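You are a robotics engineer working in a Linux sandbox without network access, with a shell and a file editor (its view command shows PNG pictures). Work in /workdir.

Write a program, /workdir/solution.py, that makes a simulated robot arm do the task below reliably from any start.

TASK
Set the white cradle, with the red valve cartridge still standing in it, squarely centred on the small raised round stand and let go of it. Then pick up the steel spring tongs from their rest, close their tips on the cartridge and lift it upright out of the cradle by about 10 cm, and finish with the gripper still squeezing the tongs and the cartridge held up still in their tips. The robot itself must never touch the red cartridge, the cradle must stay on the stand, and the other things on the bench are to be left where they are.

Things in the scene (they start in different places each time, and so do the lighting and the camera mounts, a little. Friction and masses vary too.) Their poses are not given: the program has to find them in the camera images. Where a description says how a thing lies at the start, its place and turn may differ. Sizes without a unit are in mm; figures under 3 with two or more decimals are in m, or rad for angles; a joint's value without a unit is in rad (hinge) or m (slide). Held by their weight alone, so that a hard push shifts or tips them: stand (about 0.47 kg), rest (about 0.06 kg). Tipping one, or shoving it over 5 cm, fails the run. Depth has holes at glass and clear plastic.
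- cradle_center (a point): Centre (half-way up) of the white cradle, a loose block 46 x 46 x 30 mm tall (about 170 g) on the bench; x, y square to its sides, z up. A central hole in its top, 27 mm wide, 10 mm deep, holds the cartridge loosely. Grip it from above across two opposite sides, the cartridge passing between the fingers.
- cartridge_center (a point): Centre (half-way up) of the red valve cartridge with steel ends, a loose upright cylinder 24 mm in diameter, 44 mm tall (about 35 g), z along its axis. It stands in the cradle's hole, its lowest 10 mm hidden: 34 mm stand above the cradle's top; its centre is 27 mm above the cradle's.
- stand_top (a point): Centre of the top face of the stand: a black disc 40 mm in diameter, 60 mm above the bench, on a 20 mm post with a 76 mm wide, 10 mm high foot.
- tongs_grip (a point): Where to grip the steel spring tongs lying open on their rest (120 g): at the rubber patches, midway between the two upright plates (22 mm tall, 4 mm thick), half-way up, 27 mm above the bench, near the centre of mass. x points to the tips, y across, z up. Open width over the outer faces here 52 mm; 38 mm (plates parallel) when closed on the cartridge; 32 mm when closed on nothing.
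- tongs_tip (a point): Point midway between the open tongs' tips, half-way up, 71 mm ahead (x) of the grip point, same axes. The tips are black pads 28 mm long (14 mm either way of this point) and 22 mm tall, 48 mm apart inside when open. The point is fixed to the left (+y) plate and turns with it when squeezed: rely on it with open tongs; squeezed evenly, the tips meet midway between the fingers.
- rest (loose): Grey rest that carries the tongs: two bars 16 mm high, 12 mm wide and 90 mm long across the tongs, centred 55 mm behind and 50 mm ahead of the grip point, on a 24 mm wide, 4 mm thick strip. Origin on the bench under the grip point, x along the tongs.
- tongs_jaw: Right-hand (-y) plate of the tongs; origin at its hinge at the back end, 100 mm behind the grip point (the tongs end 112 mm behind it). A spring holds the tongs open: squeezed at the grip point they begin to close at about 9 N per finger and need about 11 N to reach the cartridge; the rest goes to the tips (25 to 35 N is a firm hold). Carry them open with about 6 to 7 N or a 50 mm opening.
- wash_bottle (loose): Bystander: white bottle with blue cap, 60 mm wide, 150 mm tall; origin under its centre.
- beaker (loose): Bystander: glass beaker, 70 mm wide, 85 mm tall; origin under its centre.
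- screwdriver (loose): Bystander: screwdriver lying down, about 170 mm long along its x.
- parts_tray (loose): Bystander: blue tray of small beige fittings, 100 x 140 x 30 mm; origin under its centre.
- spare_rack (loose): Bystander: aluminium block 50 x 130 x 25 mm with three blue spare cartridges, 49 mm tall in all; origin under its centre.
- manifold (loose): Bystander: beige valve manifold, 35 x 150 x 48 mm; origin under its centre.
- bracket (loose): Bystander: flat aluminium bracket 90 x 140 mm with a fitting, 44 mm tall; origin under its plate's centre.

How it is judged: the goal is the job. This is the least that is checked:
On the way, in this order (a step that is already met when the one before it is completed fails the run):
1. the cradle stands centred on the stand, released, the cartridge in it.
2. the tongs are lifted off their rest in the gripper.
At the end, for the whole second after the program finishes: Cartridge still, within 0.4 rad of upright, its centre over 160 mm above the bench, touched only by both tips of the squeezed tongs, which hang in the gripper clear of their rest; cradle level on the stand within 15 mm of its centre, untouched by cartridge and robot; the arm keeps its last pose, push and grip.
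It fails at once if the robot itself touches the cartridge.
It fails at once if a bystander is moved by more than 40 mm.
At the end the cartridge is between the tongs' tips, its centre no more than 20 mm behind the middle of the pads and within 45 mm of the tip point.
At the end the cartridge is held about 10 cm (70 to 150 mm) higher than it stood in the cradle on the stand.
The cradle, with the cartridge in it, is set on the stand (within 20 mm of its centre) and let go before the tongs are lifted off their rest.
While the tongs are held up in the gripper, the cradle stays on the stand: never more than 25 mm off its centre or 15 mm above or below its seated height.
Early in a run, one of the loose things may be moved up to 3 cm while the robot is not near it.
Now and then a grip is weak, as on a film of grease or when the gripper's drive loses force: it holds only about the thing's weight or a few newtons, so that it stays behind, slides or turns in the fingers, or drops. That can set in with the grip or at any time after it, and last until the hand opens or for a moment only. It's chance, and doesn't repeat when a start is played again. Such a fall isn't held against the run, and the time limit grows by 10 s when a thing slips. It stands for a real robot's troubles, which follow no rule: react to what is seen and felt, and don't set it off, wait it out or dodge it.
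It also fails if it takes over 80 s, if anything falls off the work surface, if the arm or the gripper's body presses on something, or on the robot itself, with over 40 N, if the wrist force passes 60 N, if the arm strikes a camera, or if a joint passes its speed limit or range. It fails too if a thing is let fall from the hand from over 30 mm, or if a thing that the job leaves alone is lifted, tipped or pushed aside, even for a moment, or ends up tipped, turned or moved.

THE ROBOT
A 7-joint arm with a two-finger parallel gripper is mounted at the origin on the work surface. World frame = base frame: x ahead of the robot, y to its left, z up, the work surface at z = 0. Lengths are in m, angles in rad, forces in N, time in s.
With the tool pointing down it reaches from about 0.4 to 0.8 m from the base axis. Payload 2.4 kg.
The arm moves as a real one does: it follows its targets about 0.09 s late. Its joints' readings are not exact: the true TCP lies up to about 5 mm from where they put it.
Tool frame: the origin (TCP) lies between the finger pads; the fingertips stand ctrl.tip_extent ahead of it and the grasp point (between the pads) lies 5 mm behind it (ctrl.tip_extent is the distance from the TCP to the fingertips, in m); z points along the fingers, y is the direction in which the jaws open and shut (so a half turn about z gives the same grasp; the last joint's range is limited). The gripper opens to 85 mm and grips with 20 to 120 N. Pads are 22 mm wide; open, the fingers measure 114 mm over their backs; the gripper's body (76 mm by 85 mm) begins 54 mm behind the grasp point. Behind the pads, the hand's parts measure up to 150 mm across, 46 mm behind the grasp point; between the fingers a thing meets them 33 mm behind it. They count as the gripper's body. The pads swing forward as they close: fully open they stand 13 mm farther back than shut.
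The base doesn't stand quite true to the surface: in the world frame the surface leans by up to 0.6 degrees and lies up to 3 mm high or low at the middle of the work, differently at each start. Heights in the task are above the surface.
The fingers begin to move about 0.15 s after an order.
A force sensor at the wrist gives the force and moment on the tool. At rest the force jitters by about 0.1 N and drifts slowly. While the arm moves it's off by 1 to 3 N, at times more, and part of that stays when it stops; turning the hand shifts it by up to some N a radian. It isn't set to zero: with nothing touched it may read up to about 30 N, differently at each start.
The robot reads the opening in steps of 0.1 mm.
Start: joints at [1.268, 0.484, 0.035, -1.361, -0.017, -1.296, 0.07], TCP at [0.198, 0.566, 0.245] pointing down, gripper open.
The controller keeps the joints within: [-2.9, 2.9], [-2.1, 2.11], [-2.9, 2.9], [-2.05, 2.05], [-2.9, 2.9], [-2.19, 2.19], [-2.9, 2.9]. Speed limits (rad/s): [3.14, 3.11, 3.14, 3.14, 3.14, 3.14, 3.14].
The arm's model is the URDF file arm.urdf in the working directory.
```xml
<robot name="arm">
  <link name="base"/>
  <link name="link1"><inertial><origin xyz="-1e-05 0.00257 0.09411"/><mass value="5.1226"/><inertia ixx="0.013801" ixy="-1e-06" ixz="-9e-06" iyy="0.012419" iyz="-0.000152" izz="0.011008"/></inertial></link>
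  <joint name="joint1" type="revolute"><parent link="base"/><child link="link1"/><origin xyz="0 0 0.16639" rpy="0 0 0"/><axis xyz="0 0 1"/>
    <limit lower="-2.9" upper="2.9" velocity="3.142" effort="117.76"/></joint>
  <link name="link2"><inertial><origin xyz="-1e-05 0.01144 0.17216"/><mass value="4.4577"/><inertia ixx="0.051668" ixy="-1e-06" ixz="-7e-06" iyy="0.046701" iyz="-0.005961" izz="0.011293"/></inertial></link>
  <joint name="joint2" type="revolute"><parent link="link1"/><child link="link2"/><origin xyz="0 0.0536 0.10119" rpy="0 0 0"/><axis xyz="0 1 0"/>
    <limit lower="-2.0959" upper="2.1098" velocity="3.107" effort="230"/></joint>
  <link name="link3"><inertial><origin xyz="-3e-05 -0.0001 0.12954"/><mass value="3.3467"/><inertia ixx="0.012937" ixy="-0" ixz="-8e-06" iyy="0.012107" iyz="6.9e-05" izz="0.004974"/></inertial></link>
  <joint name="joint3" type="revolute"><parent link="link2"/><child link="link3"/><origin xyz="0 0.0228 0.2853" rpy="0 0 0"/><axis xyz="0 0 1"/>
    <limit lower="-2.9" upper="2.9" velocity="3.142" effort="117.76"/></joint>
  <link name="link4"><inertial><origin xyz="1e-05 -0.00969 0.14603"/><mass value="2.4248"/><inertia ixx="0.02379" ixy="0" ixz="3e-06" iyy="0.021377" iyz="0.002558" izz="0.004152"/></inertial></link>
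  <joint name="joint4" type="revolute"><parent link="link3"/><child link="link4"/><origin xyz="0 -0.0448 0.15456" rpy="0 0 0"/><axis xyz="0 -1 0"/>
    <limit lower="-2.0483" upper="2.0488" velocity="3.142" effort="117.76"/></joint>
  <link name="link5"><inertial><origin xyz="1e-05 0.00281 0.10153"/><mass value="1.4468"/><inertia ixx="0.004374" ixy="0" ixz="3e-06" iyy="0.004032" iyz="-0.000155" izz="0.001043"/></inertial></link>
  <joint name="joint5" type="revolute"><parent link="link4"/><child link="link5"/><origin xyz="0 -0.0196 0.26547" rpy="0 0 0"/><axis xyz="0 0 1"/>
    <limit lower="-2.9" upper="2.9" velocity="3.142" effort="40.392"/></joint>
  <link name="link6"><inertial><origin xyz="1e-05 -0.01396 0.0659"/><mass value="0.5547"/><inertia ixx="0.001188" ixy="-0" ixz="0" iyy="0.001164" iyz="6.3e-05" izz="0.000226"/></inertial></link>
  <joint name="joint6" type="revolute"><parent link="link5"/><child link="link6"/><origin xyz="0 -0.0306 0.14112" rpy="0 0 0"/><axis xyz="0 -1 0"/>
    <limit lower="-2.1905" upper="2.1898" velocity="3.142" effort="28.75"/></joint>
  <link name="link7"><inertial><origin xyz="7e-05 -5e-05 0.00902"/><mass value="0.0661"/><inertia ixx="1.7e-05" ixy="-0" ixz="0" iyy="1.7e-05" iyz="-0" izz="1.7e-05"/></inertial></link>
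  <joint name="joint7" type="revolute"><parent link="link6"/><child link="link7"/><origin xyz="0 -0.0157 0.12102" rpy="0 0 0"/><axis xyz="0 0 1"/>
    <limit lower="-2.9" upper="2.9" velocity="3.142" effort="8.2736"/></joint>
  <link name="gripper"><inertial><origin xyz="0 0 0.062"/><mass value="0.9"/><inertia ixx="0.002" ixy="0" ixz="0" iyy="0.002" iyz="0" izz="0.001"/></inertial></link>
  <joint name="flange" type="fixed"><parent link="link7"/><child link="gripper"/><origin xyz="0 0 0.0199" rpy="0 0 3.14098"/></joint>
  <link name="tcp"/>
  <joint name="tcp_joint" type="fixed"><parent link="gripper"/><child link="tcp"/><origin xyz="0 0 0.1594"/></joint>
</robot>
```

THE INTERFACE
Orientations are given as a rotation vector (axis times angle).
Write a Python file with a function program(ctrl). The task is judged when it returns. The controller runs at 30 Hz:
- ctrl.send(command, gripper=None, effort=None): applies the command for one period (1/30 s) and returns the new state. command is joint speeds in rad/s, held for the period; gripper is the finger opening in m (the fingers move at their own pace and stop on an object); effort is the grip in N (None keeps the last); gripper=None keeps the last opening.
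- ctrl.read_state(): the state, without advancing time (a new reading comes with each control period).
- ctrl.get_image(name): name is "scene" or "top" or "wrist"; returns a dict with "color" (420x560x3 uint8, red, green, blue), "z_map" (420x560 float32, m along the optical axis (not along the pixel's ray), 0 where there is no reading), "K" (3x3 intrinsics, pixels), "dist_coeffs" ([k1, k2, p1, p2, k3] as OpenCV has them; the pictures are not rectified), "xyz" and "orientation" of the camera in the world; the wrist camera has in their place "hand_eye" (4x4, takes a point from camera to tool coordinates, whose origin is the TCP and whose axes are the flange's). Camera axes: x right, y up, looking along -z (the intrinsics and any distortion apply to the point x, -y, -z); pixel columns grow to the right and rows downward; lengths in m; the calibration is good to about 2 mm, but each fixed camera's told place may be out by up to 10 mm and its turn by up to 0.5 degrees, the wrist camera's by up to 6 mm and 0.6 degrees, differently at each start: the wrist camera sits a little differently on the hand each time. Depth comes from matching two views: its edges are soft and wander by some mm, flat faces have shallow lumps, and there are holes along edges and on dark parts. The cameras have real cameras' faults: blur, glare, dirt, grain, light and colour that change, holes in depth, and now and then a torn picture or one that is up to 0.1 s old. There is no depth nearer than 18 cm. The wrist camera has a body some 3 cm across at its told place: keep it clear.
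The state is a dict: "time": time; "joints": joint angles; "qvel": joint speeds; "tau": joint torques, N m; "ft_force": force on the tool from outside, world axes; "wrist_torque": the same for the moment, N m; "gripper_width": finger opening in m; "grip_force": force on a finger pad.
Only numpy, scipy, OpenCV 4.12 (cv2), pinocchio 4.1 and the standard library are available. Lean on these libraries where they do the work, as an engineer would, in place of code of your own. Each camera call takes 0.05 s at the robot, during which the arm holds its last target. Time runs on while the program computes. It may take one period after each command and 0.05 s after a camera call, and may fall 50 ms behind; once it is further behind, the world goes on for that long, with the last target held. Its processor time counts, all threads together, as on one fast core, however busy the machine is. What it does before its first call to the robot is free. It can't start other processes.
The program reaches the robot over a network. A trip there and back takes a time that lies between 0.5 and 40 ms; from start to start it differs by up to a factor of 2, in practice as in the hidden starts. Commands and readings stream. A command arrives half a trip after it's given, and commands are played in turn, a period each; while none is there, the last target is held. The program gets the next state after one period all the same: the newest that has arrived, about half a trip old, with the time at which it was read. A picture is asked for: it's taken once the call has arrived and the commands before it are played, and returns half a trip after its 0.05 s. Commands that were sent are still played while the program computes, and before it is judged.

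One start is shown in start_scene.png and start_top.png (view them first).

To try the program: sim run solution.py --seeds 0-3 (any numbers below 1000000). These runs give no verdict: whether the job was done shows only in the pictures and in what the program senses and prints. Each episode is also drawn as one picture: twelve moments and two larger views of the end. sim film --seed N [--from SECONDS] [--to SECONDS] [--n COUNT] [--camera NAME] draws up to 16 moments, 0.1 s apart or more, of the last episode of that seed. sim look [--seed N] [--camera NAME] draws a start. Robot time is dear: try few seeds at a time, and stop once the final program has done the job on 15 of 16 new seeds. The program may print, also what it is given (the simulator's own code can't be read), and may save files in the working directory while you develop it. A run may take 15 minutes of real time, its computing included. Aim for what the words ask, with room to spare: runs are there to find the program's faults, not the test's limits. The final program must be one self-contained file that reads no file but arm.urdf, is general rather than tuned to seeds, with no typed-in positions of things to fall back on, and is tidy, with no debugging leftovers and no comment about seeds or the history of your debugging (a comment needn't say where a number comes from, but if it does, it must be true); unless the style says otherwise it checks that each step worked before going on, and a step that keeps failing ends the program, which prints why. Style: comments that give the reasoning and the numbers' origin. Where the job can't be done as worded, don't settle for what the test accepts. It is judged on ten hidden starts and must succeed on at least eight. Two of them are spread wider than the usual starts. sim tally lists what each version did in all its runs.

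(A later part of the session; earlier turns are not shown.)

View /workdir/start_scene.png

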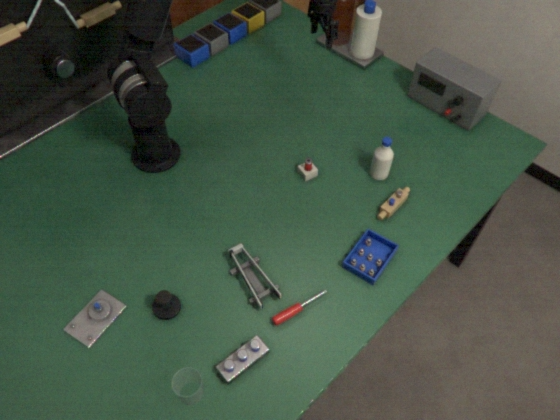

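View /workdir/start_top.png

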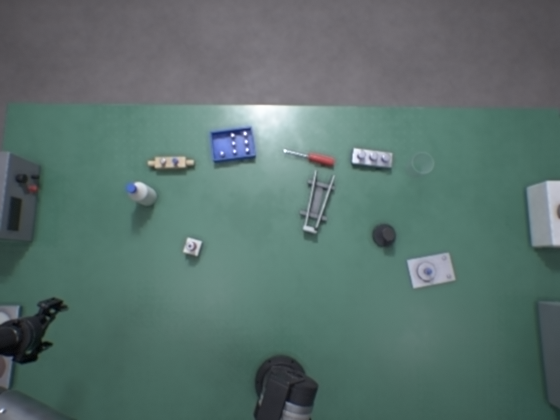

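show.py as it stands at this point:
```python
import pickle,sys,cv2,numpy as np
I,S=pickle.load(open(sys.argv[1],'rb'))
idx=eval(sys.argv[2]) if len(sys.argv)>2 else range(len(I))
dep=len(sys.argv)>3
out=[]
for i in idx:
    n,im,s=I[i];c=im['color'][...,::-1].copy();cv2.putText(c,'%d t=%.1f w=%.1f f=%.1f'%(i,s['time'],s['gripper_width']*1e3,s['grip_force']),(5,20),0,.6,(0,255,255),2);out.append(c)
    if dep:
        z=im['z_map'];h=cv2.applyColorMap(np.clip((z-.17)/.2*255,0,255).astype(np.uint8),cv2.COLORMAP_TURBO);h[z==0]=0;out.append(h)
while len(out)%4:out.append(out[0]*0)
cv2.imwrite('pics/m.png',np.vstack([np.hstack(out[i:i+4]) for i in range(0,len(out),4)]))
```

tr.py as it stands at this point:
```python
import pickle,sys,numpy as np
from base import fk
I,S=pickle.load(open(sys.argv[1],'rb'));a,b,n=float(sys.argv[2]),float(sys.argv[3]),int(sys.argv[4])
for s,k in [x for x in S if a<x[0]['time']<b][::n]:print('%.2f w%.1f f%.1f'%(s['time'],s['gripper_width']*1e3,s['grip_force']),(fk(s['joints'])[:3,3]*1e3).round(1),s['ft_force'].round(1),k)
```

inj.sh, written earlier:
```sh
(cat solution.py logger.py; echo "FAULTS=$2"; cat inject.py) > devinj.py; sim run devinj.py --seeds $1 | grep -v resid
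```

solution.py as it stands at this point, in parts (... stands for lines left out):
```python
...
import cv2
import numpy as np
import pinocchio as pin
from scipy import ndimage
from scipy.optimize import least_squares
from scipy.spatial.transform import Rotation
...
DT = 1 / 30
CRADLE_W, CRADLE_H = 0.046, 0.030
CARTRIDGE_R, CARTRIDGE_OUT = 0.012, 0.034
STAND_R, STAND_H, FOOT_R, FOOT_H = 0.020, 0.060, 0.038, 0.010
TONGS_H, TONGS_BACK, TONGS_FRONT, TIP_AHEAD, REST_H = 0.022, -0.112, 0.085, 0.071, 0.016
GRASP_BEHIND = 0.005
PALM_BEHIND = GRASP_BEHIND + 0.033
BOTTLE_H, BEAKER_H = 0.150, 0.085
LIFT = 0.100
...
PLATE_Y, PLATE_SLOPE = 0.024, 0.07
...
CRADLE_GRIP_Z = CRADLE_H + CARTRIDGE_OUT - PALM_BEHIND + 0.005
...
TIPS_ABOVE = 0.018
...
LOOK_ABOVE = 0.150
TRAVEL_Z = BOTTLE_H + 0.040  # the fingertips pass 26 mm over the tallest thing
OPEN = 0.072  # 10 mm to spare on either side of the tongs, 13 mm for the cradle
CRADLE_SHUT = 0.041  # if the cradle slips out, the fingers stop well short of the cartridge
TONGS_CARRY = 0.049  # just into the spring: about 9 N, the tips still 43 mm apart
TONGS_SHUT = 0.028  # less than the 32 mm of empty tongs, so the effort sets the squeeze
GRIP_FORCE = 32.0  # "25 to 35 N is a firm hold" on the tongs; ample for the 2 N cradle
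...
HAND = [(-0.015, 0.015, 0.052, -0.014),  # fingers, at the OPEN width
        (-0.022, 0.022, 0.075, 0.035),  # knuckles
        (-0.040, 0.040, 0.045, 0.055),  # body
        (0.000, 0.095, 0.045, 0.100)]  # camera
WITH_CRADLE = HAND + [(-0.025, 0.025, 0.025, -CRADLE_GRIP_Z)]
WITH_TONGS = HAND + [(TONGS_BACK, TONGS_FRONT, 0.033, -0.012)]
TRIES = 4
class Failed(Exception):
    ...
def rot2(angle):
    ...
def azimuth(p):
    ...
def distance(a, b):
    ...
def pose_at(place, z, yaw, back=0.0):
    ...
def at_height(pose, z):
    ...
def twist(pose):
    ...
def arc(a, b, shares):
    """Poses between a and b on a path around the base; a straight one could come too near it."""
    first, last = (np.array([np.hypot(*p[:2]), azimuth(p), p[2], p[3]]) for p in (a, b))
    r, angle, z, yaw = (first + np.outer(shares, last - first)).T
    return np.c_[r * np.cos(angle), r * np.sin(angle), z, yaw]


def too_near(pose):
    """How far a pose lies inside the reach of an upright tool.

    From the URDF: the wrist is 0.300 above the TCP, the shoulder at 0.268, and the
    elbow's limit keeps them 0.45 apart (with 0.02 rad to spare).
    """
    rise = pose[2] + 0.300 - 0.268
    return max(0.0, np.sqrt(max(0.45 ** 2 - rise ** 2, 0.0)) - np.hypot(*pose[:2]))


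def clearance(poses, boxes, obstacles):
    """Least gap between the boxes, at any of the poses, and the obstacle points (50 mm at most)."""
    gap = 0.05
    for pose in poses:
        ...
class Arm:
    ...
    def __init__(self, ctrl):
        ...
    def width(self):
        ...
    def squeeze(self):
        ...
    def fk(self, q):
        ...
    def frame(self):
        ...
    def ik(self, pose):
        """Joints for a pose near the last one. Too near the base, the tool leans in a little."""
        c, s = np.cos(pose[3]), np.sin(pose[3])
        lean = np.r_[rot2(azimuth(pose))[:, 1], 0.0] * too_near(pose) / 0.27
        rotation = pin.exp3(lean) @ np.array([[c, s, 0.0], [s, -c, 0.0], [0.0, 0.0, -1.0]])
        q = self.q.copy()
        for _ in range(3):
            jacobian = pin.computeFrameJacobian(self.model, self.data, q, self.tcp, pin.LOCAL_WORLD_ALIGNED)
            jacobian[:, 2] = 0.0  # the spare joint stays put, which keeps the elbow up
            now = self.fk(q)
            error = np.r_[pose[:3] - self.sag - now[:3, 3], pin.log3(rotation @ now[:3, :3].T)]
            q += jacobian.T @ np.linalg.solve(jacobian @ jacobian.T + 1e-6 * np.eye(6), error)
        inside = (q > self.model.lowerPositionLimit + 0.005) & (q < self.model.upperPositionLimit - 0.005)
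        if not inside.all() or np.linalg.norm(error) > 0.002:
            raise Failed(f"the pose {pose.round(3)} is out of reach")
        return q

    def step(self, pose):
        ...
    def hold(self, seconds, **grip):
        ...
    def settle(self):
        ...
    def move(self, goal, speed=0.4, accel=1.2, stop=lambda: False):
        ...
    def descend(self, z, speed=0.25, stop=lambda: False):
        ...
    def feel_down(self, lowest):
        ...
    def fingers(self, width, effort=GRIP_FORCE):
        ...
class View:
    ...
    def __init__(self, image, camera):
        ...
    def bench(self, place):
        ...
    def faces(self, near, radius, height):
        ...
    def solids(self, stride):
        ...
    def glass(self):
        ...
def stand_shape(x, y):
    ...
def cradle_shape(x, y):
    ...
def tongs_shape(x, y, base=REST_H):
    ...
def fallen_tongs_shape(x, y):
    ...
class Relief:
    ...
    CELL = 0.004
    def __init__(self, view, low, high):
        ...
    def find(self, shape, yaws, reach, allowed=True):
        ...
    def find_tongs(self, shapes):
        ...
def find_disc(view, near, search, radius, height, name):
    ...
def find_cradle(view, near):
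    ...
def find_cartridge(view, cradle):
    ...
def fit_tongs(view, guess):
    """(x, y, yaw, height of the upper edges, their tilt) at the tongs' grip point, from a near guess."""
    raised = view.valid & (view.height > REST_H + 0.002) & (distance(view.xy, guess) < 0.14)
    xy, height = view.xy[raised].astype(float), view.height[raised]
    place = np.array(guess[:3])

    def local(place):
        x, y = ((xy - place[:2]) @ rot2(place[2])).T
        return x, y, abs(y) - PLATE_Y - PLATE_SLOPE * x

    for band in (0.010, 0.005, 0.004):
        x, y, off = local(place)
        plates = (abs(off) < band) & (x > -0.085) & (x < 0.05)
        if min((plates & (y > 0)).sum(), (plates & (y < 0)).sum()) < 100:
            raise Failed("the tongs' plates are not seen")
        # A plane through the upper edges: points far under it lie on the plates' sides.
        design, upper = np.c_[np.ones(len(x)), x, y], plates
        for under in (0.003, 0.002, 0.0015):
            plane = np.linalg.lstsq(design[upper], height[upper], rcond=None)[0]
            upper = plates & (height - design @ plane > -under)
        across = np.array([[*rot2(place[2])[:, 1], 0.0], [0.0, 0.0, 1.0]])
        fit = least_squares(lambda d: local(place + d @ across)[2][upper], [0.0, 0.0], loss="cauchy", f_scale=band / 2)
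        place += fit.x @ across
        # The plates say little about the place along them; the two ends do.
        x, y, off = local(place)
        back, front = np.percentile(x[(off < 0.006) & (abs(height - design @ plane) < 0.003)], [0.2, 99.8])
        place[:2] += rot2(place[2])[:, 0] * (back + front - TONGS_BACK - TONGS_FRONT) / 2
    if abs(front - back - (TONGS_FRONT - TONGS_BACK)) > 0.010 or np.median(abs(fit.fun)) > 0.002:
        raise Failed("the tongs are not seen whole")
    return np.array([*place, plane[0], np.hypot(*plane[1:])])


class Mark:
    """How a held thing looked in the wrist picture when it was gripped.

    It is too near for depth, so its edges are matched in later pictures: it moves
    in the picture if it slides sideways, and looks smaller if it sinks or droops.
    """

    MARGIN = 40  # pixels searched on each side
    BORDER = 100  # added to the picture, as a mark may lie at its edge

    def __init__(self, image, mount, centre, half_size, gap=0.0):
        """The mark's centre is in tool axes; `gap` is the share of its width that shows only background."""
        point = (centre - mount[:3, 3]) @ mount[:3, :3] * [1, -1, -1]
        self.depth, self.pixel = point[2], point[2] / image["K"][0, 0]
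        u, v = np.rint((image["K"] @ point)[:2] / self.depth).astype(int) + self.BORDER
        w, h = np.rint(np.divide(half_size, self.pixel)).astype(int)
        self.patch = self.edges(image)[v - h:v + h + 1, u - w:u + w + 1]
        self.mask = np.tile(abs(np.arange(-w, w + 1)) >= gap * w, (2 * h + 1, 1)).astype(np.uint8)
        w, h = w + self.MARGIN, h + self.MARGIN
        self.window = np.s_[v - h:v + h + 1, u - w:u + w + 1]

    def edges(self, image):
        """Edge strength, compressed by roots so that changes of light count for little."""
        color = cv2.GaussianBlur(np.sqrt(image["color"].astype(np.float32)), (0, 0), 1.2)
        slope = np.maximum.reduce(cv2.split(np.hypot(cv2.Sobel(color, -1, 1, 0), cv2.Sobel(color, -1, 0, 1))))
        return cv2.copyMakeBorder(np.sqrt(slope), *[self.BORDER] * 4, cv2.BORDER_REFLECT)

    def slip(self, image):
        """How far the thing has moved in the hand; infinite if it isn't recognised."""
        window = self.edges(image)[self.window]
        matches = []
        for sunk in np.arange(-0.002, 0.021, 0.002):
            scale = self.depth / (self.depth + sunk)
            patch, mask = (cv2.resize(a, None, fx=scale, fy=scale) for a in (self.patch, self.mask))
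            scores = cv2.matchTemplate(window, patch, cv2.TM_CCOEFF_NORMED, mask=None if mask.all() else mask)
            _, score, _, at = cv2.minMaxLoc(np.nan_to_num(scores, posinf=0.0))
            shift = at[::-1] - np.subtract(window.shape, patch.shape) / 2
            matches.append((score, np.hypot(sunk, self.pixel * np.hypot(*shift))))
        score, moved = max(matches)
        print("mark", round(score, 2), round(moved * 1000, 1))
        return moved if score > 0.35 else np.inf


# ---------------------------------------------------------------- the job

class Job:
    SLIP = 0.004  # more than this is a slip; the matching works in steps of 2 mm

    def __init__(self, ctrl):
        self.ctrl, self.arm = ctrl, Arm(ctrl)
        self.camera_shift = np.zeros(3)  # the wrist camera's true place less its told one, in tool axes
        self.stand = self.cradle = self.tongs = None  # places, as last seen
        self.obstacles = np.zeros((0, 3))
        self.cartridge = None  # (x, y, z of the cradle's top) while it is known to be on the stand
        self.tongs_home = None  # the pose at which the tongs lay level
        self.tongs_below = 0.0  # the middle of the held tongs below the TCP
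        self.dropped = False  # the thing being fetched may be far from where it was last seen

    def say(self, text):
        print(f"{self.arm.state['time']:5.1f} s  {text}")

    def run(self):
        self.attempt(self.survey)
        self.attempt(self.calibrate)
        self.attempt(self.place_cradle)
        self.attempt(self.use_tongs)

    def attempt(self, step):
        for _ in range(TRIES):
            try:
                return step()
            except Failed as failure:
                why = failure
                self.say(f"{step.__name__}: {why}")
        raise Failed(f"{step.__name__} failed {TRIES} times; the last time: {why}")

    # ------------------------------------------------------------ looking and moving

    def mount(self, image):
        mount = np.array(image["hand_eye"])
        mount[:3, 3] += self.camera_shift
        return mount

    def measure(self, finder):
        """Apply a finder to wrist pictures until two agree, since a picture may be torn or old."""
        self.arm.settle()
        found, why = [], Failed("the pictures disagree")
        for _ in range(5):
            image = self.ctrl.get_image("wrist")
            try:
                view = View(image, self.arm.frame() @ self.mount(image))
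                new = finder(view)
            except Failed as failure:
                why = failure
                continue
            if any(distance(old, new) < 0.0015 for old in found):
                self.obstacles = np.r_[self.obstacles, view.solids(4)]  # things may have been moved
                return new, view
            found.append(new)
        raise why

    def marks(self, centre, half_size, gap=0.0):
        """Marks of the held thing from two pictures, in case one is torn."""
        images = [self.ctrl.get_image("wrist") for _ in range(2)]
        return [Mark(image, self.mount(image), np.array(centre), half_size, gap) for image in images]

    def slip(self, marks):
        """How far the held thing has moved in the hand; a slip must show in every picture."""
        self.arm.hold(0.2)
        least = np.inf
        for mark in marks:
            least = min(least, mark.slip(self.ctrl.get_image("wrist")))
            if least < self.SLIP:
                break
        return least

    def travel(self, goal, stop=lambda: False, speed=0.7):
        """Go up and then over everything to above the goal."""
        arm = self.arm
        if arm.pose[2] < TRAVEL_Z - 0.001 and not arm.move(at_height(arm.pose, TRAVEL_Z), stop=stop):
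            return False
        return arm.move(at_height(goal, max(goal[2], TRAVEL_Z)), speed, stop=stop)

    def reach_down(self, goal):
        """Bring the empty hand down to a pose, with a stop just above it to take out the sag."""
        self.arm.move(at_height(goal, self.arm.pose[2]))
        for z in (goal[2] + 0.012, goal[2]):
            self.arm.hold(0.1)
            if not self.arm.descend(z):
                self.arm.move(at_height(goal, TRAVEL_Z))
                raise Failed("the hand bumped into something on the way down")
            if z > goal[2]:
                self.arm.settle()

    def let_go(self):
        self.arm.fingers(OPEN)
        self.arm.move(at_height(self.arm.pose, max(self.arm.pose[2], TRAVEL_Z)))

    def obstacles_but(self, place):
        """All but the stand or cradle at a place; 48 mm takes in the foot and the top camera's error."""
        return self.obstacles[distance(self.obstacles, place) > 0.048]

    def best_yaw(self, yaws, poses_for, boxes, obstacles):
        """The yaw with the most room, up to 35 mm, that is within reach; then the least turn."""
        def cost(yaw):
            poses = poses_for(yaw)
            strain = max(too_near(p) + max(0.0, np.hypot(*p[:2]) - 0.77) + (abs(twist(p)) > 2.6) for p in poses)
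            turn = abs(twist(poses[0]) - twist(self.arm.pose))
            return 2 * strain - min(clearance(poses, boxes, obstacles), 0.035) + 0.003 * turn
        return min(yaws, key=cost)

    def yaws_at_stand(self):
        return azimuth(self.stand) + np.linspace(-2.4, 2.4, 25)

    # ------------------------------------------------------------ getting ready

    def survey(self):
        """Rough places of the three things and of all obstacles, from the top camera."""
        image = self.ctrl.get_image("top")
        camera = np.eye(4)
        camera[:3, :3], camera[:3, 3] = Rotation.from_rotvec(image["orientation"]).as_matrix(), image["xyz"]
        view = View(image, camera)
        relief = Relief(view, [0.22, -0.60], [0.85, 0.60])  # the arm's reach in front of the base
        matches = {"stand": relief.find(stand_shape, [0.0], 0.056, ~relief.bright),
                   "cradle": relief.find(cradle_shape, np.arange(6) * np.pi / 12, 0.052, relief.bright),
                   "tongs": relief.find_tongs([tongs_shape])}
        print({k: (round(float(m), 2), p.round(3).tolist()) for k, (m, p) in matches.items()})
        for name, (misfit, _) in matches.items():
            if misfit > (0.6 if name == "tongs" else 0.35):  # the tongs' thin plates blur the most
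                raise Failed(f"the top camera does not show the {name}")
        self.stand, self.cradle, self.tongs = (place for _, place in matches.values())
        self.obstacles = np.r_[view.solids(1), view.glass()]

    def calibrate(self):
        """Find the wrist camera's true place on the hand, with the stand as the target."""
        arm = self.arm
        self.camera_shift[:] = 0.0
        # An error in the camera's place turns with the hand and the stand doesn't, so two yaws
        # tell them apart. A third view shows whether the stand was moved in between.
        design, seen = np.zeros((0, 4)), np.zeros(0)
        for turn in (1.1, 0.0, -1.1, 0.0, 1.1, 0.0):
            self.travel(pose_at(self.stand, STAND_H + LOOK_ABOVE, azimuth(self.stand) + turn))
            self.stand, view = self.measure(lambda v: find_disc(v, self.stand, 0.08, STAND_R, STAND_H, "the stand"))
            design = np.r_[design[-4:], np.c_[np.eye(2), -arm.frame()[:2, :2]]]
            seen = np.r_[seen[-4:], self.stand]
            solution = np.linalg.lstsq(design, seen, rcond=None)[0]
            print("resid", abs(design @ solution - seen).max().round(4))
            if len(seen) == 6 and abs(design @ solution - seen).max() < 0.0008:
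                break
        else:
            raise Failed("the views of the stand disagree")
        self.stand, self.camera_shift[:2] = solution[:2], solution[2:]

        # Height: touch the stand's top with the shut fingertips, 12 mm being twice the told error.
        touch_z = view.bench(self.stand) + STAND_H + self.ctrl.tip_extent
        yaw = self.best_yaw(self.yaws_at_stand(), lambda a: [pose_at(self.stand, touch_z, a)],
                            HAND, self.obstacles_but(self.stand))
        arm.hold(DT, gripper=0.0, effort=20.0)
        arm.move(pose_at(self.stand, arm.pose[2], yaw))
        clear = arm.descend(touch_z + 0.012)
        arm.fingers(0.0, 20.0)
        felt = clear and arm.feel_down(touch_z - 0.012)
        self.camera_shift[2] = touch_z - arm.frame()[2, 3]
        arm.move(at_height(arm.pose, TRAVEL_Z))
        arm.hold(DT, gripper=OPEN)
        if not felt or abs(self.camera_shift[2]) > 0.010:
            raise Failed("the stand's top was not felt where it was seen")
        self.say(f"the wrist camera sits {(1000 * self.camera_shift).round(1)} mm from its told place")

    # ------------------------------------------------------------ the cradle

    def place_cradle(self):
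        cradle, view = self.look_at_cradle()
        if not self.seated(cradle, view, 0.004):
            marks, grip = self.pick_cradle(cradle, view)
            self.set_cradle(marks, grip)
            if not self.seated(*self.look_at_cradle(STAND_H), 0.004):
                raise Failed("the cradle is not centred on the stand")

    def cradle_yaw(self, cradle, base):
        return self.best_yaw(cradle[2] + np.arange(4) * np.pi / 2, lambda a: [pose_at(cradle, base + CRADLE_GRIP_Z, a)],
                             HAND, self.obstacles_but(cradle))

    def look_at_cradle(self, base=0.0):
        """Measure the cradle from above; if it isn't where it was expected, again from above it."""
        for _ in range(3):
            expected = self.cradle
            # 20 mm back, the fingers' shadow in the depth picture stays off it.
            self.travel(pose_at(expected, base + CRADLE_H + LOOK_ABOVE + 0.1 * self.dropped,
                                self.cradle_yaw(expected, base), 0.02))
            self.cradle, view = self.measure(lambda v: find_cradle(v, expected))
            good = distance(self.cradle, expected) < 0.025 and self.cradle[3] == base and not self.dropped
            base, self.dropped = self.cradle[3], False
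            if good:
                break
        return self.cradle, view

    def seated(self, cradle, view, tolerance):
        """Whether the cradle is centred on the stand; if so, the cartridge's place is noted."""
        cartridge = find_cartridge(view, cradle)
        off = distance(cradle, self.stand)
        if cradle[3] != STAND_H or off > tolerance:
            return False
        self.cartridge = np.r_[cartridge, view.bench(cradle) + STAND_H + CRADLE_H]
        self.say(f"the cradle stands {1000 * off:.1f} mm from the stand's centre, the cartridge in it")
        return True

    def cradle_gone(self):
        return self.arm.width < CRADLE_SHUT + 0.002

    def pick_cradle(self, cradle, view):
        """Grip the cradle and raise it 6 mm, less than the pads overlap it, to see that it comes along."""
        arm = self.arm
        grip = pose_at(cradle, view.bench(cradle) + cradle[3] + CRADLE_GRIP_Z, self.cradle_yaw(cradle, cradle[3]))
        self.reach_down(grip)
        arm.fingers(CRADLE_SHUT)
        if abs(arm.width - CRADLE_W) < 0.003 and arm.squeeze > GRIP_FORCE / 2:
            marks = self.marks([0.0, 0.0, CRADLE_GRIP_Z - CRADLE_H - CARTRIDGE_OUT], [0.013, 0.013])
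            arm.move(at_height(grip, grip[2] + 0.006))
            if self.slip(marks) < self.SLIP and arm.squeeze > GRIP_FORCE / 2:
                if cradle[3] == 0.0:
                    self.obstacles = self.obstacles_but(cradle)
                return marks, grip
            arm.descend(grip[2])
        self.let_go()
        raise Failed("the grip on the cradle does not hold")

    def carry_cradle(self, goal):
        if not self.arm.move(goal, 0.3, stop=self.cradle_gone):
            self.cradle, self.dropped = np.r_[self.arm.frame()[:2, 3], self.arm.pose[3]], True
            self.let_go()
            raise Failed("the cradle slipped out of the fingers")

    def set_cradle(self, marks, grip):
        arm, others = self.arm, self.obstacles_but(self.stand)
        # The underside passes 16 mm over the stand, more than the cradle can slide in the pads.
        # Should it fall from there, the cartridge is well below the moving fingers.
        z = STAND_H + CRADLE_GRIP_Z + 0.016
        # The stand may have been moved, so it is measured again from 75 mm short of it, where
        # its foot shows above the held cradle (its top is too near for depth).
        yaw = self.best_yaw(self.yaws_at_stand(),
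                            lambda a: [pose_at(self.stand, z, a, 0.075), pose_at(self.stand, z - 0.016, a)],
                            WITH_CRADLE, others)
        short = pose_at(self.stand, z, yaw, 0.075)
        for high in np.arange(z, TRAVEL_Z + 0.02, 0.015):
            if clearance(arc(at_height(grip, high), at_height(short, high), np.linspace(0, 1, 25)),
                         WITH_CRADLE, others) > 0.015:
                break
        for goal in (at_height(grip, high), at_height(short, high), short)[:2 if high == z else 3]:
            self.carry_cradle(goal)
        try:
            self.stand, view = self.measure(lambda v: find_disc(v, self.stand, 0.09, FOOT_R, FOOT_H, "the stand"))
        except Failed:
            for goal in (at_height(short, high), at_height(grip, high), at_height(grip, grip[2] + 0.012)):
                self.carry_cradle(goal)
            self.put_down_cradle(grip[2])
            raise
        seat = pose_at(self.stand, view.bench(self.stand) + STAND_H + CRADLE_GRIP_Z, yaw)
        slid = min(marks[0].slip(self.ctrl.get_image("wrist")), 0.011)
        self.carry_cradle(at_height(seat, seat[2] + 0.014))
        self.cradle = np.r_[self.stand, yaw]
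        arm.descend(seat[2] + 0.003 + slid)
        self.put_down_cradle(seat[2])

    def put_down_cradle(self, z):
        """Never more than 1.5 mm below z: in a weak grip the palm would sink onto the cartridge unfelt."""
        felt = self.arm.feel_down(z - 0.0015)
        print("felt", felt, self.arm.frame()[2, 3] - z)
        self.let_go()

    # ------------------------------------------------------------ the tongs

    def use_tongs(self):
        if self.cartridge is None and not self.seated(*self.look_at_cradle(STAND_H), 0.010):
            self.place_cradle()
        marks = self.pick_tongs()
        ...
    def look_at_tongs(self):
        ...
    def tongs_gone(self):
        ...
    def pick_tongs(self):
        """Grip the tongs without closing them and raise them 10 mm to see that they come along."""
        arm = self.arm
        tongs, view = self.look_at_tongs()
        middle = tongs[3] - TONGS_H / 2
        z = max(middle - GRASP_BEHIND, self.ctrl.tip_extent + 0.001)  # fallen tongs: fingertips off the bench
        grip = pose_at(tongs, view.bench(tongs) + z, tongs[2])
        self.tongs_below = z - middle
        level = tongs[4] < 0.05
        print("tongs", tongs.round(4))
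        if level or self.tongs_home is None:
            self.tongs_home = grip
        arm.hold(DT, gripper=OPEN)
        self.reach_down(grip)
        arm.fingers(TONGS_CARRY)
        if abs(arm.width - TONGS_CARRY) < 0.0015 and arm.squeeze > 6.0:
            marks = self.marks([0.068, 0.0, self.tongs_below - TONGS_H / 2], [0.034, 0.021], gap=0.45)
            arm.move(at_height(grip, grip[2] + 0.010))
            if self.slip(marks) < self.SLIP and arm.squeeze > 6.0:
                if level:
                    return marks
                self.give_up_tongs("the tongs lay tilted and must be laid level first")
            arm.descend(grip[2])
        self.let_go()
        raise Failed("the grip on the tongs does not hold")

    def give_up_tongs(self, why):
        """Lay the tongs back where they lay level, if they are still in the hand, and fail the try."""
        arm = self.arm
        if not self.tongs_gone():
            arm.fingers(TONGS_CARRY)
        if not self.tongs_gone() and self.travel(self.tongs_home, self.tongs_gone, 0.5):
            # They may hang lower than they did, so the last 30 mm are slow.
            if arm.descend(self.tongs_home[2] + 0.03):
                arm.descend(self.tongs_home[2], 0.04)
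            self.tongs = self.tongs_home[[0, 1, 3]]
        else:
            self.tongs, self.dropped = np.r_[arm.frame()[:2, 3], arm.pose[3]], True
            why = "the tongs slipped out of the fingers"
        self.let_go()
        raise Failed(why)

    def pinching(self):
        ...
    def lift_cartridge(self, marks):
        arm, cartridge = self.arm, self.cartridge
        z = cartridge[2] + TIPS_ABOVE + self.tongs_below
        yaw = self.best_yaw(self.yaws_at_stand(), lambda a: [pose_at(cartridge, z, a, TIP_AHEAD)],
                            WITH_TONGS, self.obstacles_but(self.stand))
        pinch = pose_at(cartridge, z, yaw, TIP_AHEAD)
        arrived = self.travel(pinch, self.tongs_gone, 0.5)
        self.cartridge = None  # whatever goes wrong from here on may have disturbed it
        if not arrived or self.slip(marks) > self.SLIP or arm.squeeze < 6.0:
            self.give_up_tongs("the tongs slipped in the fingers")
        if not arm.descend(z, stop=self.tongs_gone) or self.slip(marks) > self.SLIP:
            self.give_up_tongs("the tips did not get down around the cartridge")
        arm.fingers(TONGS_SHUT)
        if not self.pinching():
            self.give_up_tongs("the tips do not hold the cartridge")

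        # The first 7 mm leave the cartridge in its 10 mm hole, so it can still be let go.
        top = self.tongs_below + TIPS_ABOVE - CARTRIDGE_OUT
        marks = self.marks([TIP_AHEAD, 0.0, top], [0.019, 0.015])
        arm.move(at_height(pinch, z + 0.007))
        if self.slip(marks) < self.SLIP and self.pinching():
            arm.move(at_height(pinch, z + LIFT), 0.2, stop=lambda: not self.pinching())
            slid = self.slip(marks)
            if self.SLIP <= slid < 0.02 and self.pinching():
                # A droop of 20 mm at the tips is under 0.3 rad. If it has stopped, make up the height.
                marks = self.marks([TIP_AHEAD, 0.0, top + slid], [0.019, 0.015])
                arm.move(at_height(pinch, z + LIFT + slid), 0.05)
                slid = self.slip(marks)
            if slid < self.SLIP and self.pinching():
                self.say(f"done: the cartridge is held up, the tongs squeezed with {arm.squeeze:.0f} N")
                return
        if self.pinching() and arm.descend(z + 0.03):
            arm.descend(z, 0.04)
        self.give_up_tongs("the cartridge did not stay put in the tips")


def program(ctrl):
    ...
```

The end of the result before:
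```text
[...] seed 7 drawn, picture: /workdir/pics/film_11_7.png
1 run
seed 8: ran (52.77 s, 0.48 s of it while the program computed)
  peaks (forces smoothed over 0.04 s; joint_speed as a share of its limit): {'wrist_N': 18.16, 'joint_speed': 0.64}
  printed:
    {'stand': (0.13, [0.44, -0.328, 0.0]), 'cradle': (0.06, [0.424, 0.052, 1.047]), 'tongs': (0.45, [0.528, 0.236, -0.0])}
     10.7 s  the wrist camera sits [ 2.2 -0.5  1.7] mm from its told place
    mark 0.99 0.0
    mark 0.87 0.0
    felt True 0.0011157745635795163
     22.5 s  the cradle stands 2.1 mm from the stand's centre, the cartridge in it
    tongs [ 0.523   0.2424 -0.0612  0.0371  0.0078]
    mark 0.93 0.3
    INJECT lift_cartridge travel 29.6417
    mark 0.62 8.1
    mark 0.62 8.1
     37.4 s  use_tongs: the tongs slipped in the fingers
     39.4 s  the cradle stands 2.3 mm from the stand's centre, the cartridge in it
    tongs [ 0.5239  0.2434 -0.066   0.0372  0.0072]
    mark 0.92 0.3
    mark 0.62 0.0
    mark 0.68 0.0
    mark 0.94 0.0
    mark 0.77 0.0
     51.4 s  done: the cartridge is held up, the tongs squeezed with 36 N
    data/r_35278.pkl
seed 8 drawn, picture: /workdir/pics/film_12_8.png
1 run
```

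```bash
cd /workdir; sim film --seed 7 --from 16.9 --to 18.4 --n 12 --camera wrist;  python show.py data/r_5397.pkl "[-8,-1]" d
```

View /workdir/pics/m.png

```text
picture: /workdir/pics/part_0_7.png
```

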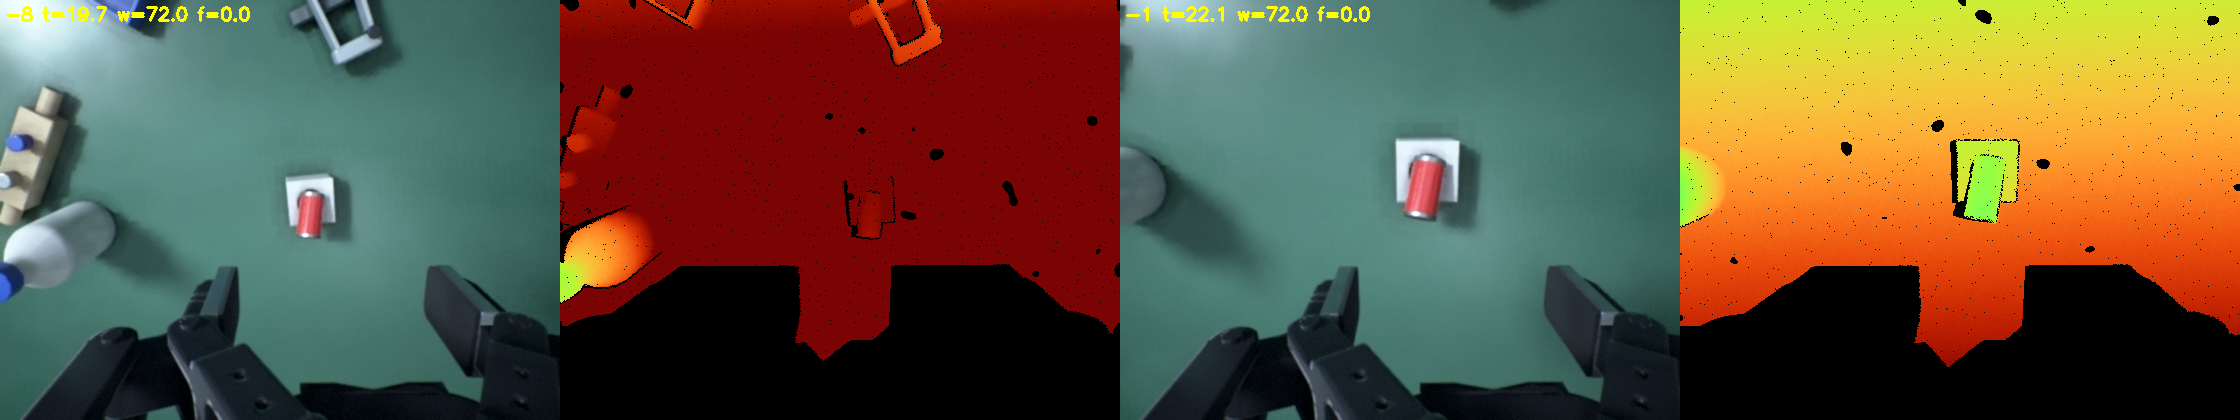

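View /workdir/pics/part_0_7.png

```bash
cd /workdir; python tr.py data/r_5397.pkl 16.9 17.9 1
```

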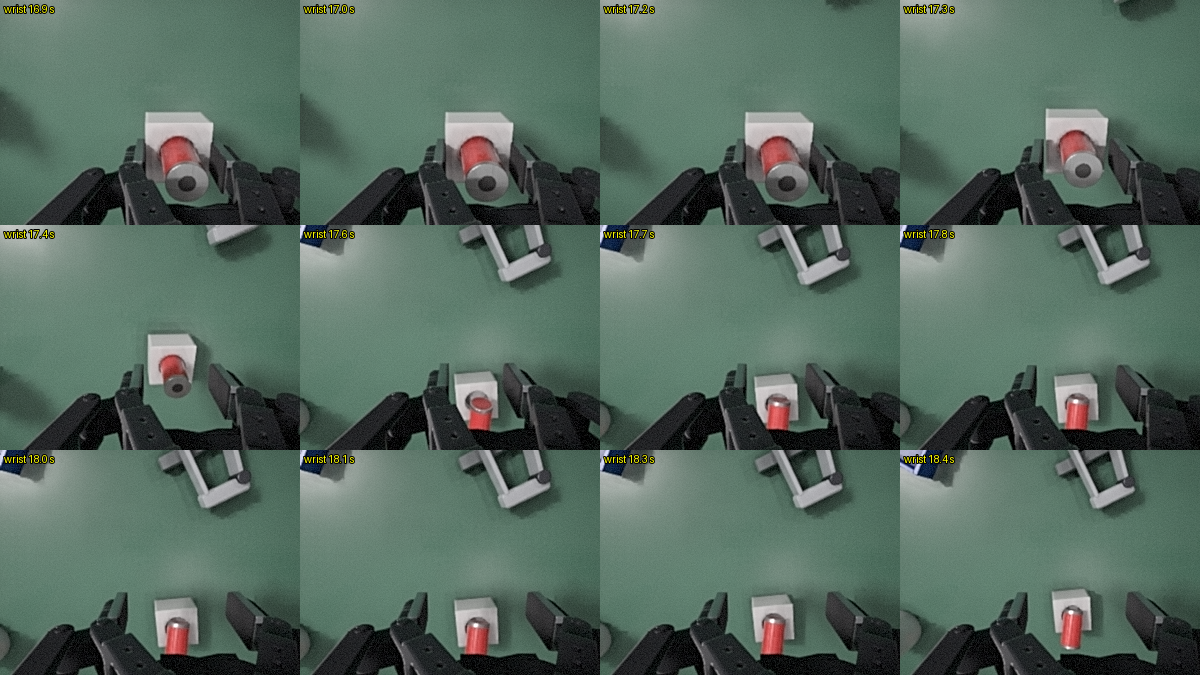

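```text
16.91 w45.1 f33.0 [436.6 299.6 106.9] [  0.7 -13.2  -0.4] {}
16.94 w45.1 f33.0 [438.  298.2 107. ] [  0.7 -12.8  -0.6] {}
16.98 w45.1 f33.0 [439.5 296.7 107. ] [  0.8 -12.7  -1.8] {}
17.01 w45.1 f33.0 [441.1 294.9 107.1] [  1.4 -13.2  -0.3] {}
17.04 w45.1 f33.0 [442.9 292.9 107.1] [  1.  -12.9  -0.9] {}
17.07 w45.1 f33.0 [444.8 290.7 107.1] [  2.2 -12.3  -1.5] {}
17.11 w45.1 f33.0 [446.9 288.3 107.1] [  1.9 -12.   -1.3] {'gripper': 0.049}
17.14 w45.1 f33.0 [449.2 285.6 107.2] [  1.1 -13.1  -0.1] {'gripper': 0.049}
17.18 w45.1 f33.0 [451.6 282.8 107.2] [  1.6 -13.3   1. ] {'gripper': 0.049}
17.21 w45.1 f33.0 [454.1 279.7 107.2] [  2.3 -13.3   0.5] {'gripper': 0.049}
17.24 w45.1 f33.0 [456.8 276.3 107.2] [  1.9 -13.3  -0.4] {'gripper': 0.049}
17.27 w48.1 f0.0 [459.7 272.7 107.2] [  2.3 -14.4   0.8] {'gripper': 0.049}
17.31 w49.0 f0.0 [462.7 268.9 107.3] [  2.7 -13.1   2.6] {'gripper': 0.041}
17.34 w49.0 f0.0 [465.9 264.9 107.4] [  2.4 -13.3   1.8] {}
17.38 w49.0 f0.0 [469.2 260.6 107.5] [  1.1 -14.    2.1] {}
17.41 w49.0 f0.0 [472.6 256.  107.5] [  0.7 -13.2   1.8] {}
17.44 w49.0 f0.0 [476.  251.2 107.5] [  1.  -14.1   0.7] {}
17.48 w45.4 f0.0 [479.5 246.1 107.5] [  0.1 -15.3  -0.8] {}
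17.51 w41.7 f0.0 [483.1 240.7 107.5] [ -0.  -12.9  -1.9] {}
17.54 w41.1 f0.0 [486.8 235.1 107.5] [  0.9 -12.1   0.4] {'gripper': 0.072, 'effort': 32.0}
17.57 w41.1 f0.0 [490.4 229.5 107.4] [  2.1 -14.9   0.7] {'gripper': 0.072, 'effort': 32.0}
17.61 w40.9 f0.0 [492.9 225.6 107.4] [  2.2 -15.2   1. ] {'gripper': 0.072, 'effort': 32.0}
17.64 w40.9 f0.0 [494.2 223.5 107.3] [  2.5 -14.9   1. ] {'gripper': 0.072, 'effort': 32.0}
17.68 w40.9 f0.0 [494.6 222.7 107.2] [  1.5 -14.3   1.1] {'gripper': 0.072, 'effort': 32.0}
17.71 w44.6 f0.0 [494.5 222.7 107.2] [  1.2 -13.5   1.1] {'gripper': 0.072, 'effort': 32.0}
17.74 w49.3 f0.0 [494.5 222.7 107.2] [  1.  -13.4   0.9] {'gripper': 0.072, 'effort': 32.0}
17.77 w54.2 f0.0 [494.4 222.9 107.2] [  1.1 -12.8   0.9] {'gripper': 0.072, 'effort': 32.0}
17.81 w59.1 f0.0 [494.3 223.1 107.2] [  1.  -13.4   0.8] {'gripper': 0.072, 'effort': 32.0}
17.84 w64.0 f0.0 [494.2 223.4 107.2] [  1.  -13.1   0.5] {}
17.88 w68.7 f0.0 [494.1 223.6 107.2] [  0.8 -13.3   0.5] {}
```

```bash
cd /workdir; python - <<'E'
s=open('solution.py').read()
def rep(a,b):
    global s
    assert s.count(a)==1,(s.count(a),a)
    s=s.replace(a,b)
rep('''def too_near(pose):
    """How far a pose lies inside the reach of an upright tool.

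    From the URDF: the wrist is 0.300 above the TCP, the shoulder at 0.268, and the
    elbow's limit keeps them 0.45 apart (with 0.02 rad to spare).
    """
    rise = pose[2] + 0.300 - 0.268
    return max(0.0, np.sqrt(max(0.45 ** 2 - rise ** 2, 0.0)) - np.hypot(*pose[:2]))
''','''def lean(pose):
    """The angle by which the tool must point toward the base to reach a pose very near it.

    From the URDF: the wrist is 0.300 above the TCP, the shoulder at 0.268, and the
    elbow's limit keeps them 0.45 apart (with 0.02 rad to spare).
    """
    rise = pose[2] + 0.300 - 0.268
    return max(0.0, np.sqrt(max(0.45 ** 2 - rise ** 2, 0.0)) - np.hypot(*pose[:2])) / 0.300
''')
rep('''near the last one. Too near the base, the tool leans in a little."""''','''near the last one."""''')
rep('''        lean = np.r_[rot2(azimuth(pose))[:, 1], 0.0] * too_near(pose) / 0.27
        rotation = pin.exp3(lean) @''','''        tilt = np.r_[rot2(azimuth(pose))[:, 1], 0.0] * lean(pose)
        rotation = pin.exp3(tilt) @''')
rep('''            strain = max(too_near(p) + max(0.0, np.hypot(*p[:2]) - 0.77) + (abs(twist(p)) > 2.6) for p in poses)
            turn = abs(twist(poses[0]) - twist(self.arm.pose))
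            return 2 * strain - min(clearance(poses, boxes, obstacles), 0.035) + 0.003 * turn
''','''            beyond = any(np.hypot(*p[:2]) > 0.78 or abs(twist(p)) > 2.6 for p in poses)
            # A lean is worst across the jaws, where it puts one pad higher than the other.
            leaning = max(lean(p) * (1 + abs(np.sin(twist(p)))) for p in poses)
            turn = abs(twist(poses[0]) - twist(self.arm.pose))
            return beyond + 0.2 * leaning - min(clearance(poses, boxes, obstacles), 0.035) + 0.003 * turn
''')
rep("that is within reach; then the least turn.","that needs no lean; then the least turn.")
rep('''        self.dropped = False  # the thing being fetched may be far from where it was last seen
''','''        self.cradle_lost = self.tongs_lost = False  # it may lie far from where it was last seen
''')
rep('''        self.obstacles = np.zeros((0, 3))
''','''        self.stand_top = None  # z of the stand's top, as felt
        self.obstacles = np.zeros((0, 3))
''')
rep('''        self.camera_shift[2] = touch_z - arm.frame()[2, 3]
''','''        self.camera_shift[2] = touch_z - arm.frame()[2, 3]
        self.stand_top = arm.frame()[2, 3] - self.ctrl.tip_extent
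''')
rep("0.1 * self.dropped","0.1 * self.cradle_lost")
rep("and not self.dropped\n            base, self.dropped =","and not self.cradle_lost\n            base, self.cradle_lost =")
rep("self.cradle, self.dropped =","self.cradle, self.cradle_lost =")
s=s.replace("self.dropped","self.tongs_lost")
rep("self.arm.move(goal, 0.3, stop=self.cradle_gone)","self.arm.move(goal, 0.55, 1.8, self.cradle_gone)")
a=s.index("        # The underside passes 16 mm");b=s.index("    # ------------------------------------------------------------ the tongs")
s=s[:a]+'''        seat_z = self.stand_top + CRADLE_GRIP_Z
        z = seat_z + 0.014  # more than the cradle can slide in the pads
        # The stand may have been moved, so it is measured again from 75 mm short of it, where
        # its foot shows beyond the held cradle (its top is too near for depth).
        yaw = self.best_yaw(self.yaws_at_stand(),
                            lambda a: [pose_at(self.stand, z, a, 0.075), pose_at(self.stand, seat_z, a)],
                            WITH_CRADLE, others)
        short = pose_at(self.stand, z, yaw, 0.075)
        for high in np.arange(z, TRAVEL_Z + 0.02, 0.015):
            if clearance(arc(at_height(grip, high), at_height(short, high), np.linspace(0, 1, 25)),
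                         WITH_CRADLE, others) > 0.015:
                break
        self.carry_cradle(at_height(grip, high))
        self.carry_cradle(at_height(short, high))
        if high > z:
            self.carry_cradle(short)
        try:
            self.stand, _ = self.measure(lambda v: find_disc(v, self.stand, 0.09, FOOT_R, FOOT_H, "the stand's foot"))
        except Failed as why:
            self.say(f"{why}; going by where the stand was touched")
        slid = min(marks[0].slip(self.ctrl.get_image("wrist")), 0.011)
        self.carry_cradle(pose_at(self.stand, z, yaw))
        self.cradle = np.r_[self.stand, yaw]
        arm.descend(seat_z + 0.003 + slid)
        # No more than 1.5 mm too low: in a weak grip the palm would sink onto the cartridge unfelt.
        felt = arm.feel_down(seat_z - 0.0015)
        print("felt", felt, self.arm.frame()[2, 3] - seat_z)
        self.let_go()

'''+s[b:]
rep("self.tongs_below = z - middle\n","self.tips_below = z - middle - TIP_AHEAD * lean(grip) * np.cos(twist(grip))\n")
s=s.replace("tongs_below","tips_below").replace("the middle of the held tongs below","the middle of the held tongs' tips below")
rep('''        arrived = self.travel(pinch, self.tongs_gone, 0.5)
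        self.cartridge = None  # whatever goes wrong from here on may have disturbed it
        if not arrived or self.slip(marks) > self.SLIP or arm.squeeze < 6.0:
            self.give_up_tongs("the tongs slipped in the fingers")
''','''        if not self.travel(pinch, self.tongs_gone, 0.6) or self.slip(marks) > self.SLIP or arm.squeeze < 6.0:
            self.give_up_tongs("the tongs slipped in the fingers")
        self.cartridge = None  # whatever goes wrong from here on may disturb it
''')
rep('''            why = "the tongs slipped out of the fingers"
''','''            self.cartridge = None
            why = "the tongs slipped out of the fingers"
''')
rep('''        arm.fingers(CRADLE_SHUT)
''','''        arm.fingers(CRADLE_SHUT)
        print("grip err", (arm.frame()[:3, 3] - grip[:3]).round(4), lean(grip))
''')
open('solution.py','w').write(s)
E
sh inj.sh 9 "[('lift_cartridge travel',50,.057,8)]"; sh inj.sh 10 "[('lift_cartridge move',125,.046,6)]"
```

```text
seed 9: ran (32.4 s, 0.26 s of it while the program computed)
  peaks (forces smoothed over 0.04 s; joint_speed as a share of its limit): {'wrist_N': 11.52, 'joint_speed': 0.67}
  printed:
    {'stand': (0.12, [0.6, 0.216, 0.0]), 'cradle': (0.08, [0.452, -0.088, 0.0]), 'tongs': (0.36, [0.588, -0.236, 0.349])}
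      9.4 s  the wrist camera sits [-0.4 -4.2  1.2] mm from its told place
    grip err [-0.0002 -0.0001 -0.0002] 0.0
    mark 1.0 0.0
    mark 0.7 0.0
    felt True 6.126493441611924e-05
     20.3 s  the cradle stands 0.6 mm from the stand's centre, the cartridge in it
    tongs [ 0.5785 -0.238   0.3902  0.0373  0.0046]
    mark 0.94 0.3
    INJECT lift_cartridge travel 27.6167
     28.8 s  use_tongs: the tongs slipped out of the fingers
     29.7 s  use_tongs: the cartridge in the cradle is not seen
     30.3 s  use_tongs: the cartridge in the cradle is not seen
     30.9 s  use_tongs: the cartridge in the cradle is not seen
     30.9 s  stopped: use_tongs failed 4 times; the last time: the cartridge in the cradle is not seen
    data/r_17450.pkl
seed 9 drawn, picture: /workdir/pics/film_13_9.png
1 run
seed 10: stopped at 49.15 s: the program stopped with an error, or used up its computing time (49.15 s, 0.28 s of it while the program computed)
  peaks (forces smoothed over 0.04 s; joint_speed as a share of its limit): {'wrist_N': 13.4, 'joint_speed': 0.64}
  printed:
    Traceback (most recent call last):
      File "/workdir/devinj.py", line 851, in program
        print(name); pickle.dump((L.I,L.S),open(name,'wb'))
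                     ~~~~~~~~~~~^^^^^^^^^^^^^^^^^^^^^^^^^^^
    OSError: [Errno 27] File too large
    {'stand': (0.23, [0.408, 0.316, 0.0]), 'cradle': (0.07, [0.556, 0.04, 1.047]), 'tongs': (0.36, [0.548, -0.3, 0.349])}
     11.3 s  the wrist camera sits [ 4.   3.2 -3.4] mm from its told place
    grip err [-0.0003 -0.0004 -0.0003] 0.0
    mark 0.58 0.3
     17.8 s  place_cradle: the grip on the cradle does not hold
    grip err [-0.0003 -0.0002 -0.0003] 0.0
    mark 0.7 2.0
    mark 0.66 2.0
    felt True 0.0021365029917709416
     27.3 s  the cradle stands 1.3 mm from the stand's centre, the cartridge in it
    tongs [ 0.5535 -0.298   0.3223  0.0373  0.0071]
    mark 0.94 0.0
    mark 0.78 0.0
    mark 0.76 0.0
    mark 0.95 0.0
    INJECT lift_cartridge move 38.725
    mark 0.38 3.3
     45.6 s  use_tongs: the cartridge did not stay put in the tips
     47.7 s  use_tongs: the cartridge in the cradle is not seen
     48.4 s  use_tongs: the cartridge in the cradle is not seen
     49.0 s  use_tongs: the cartridge in the cradle is not seen
     49.0 s  stopped: use_tongs failed 4 times; the last time: the cartridge in the cradle is not seen
    data/r_98670.pkl
seed 10 drawn, picture: /workdir/pics/film_14_10.png
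1 run
```

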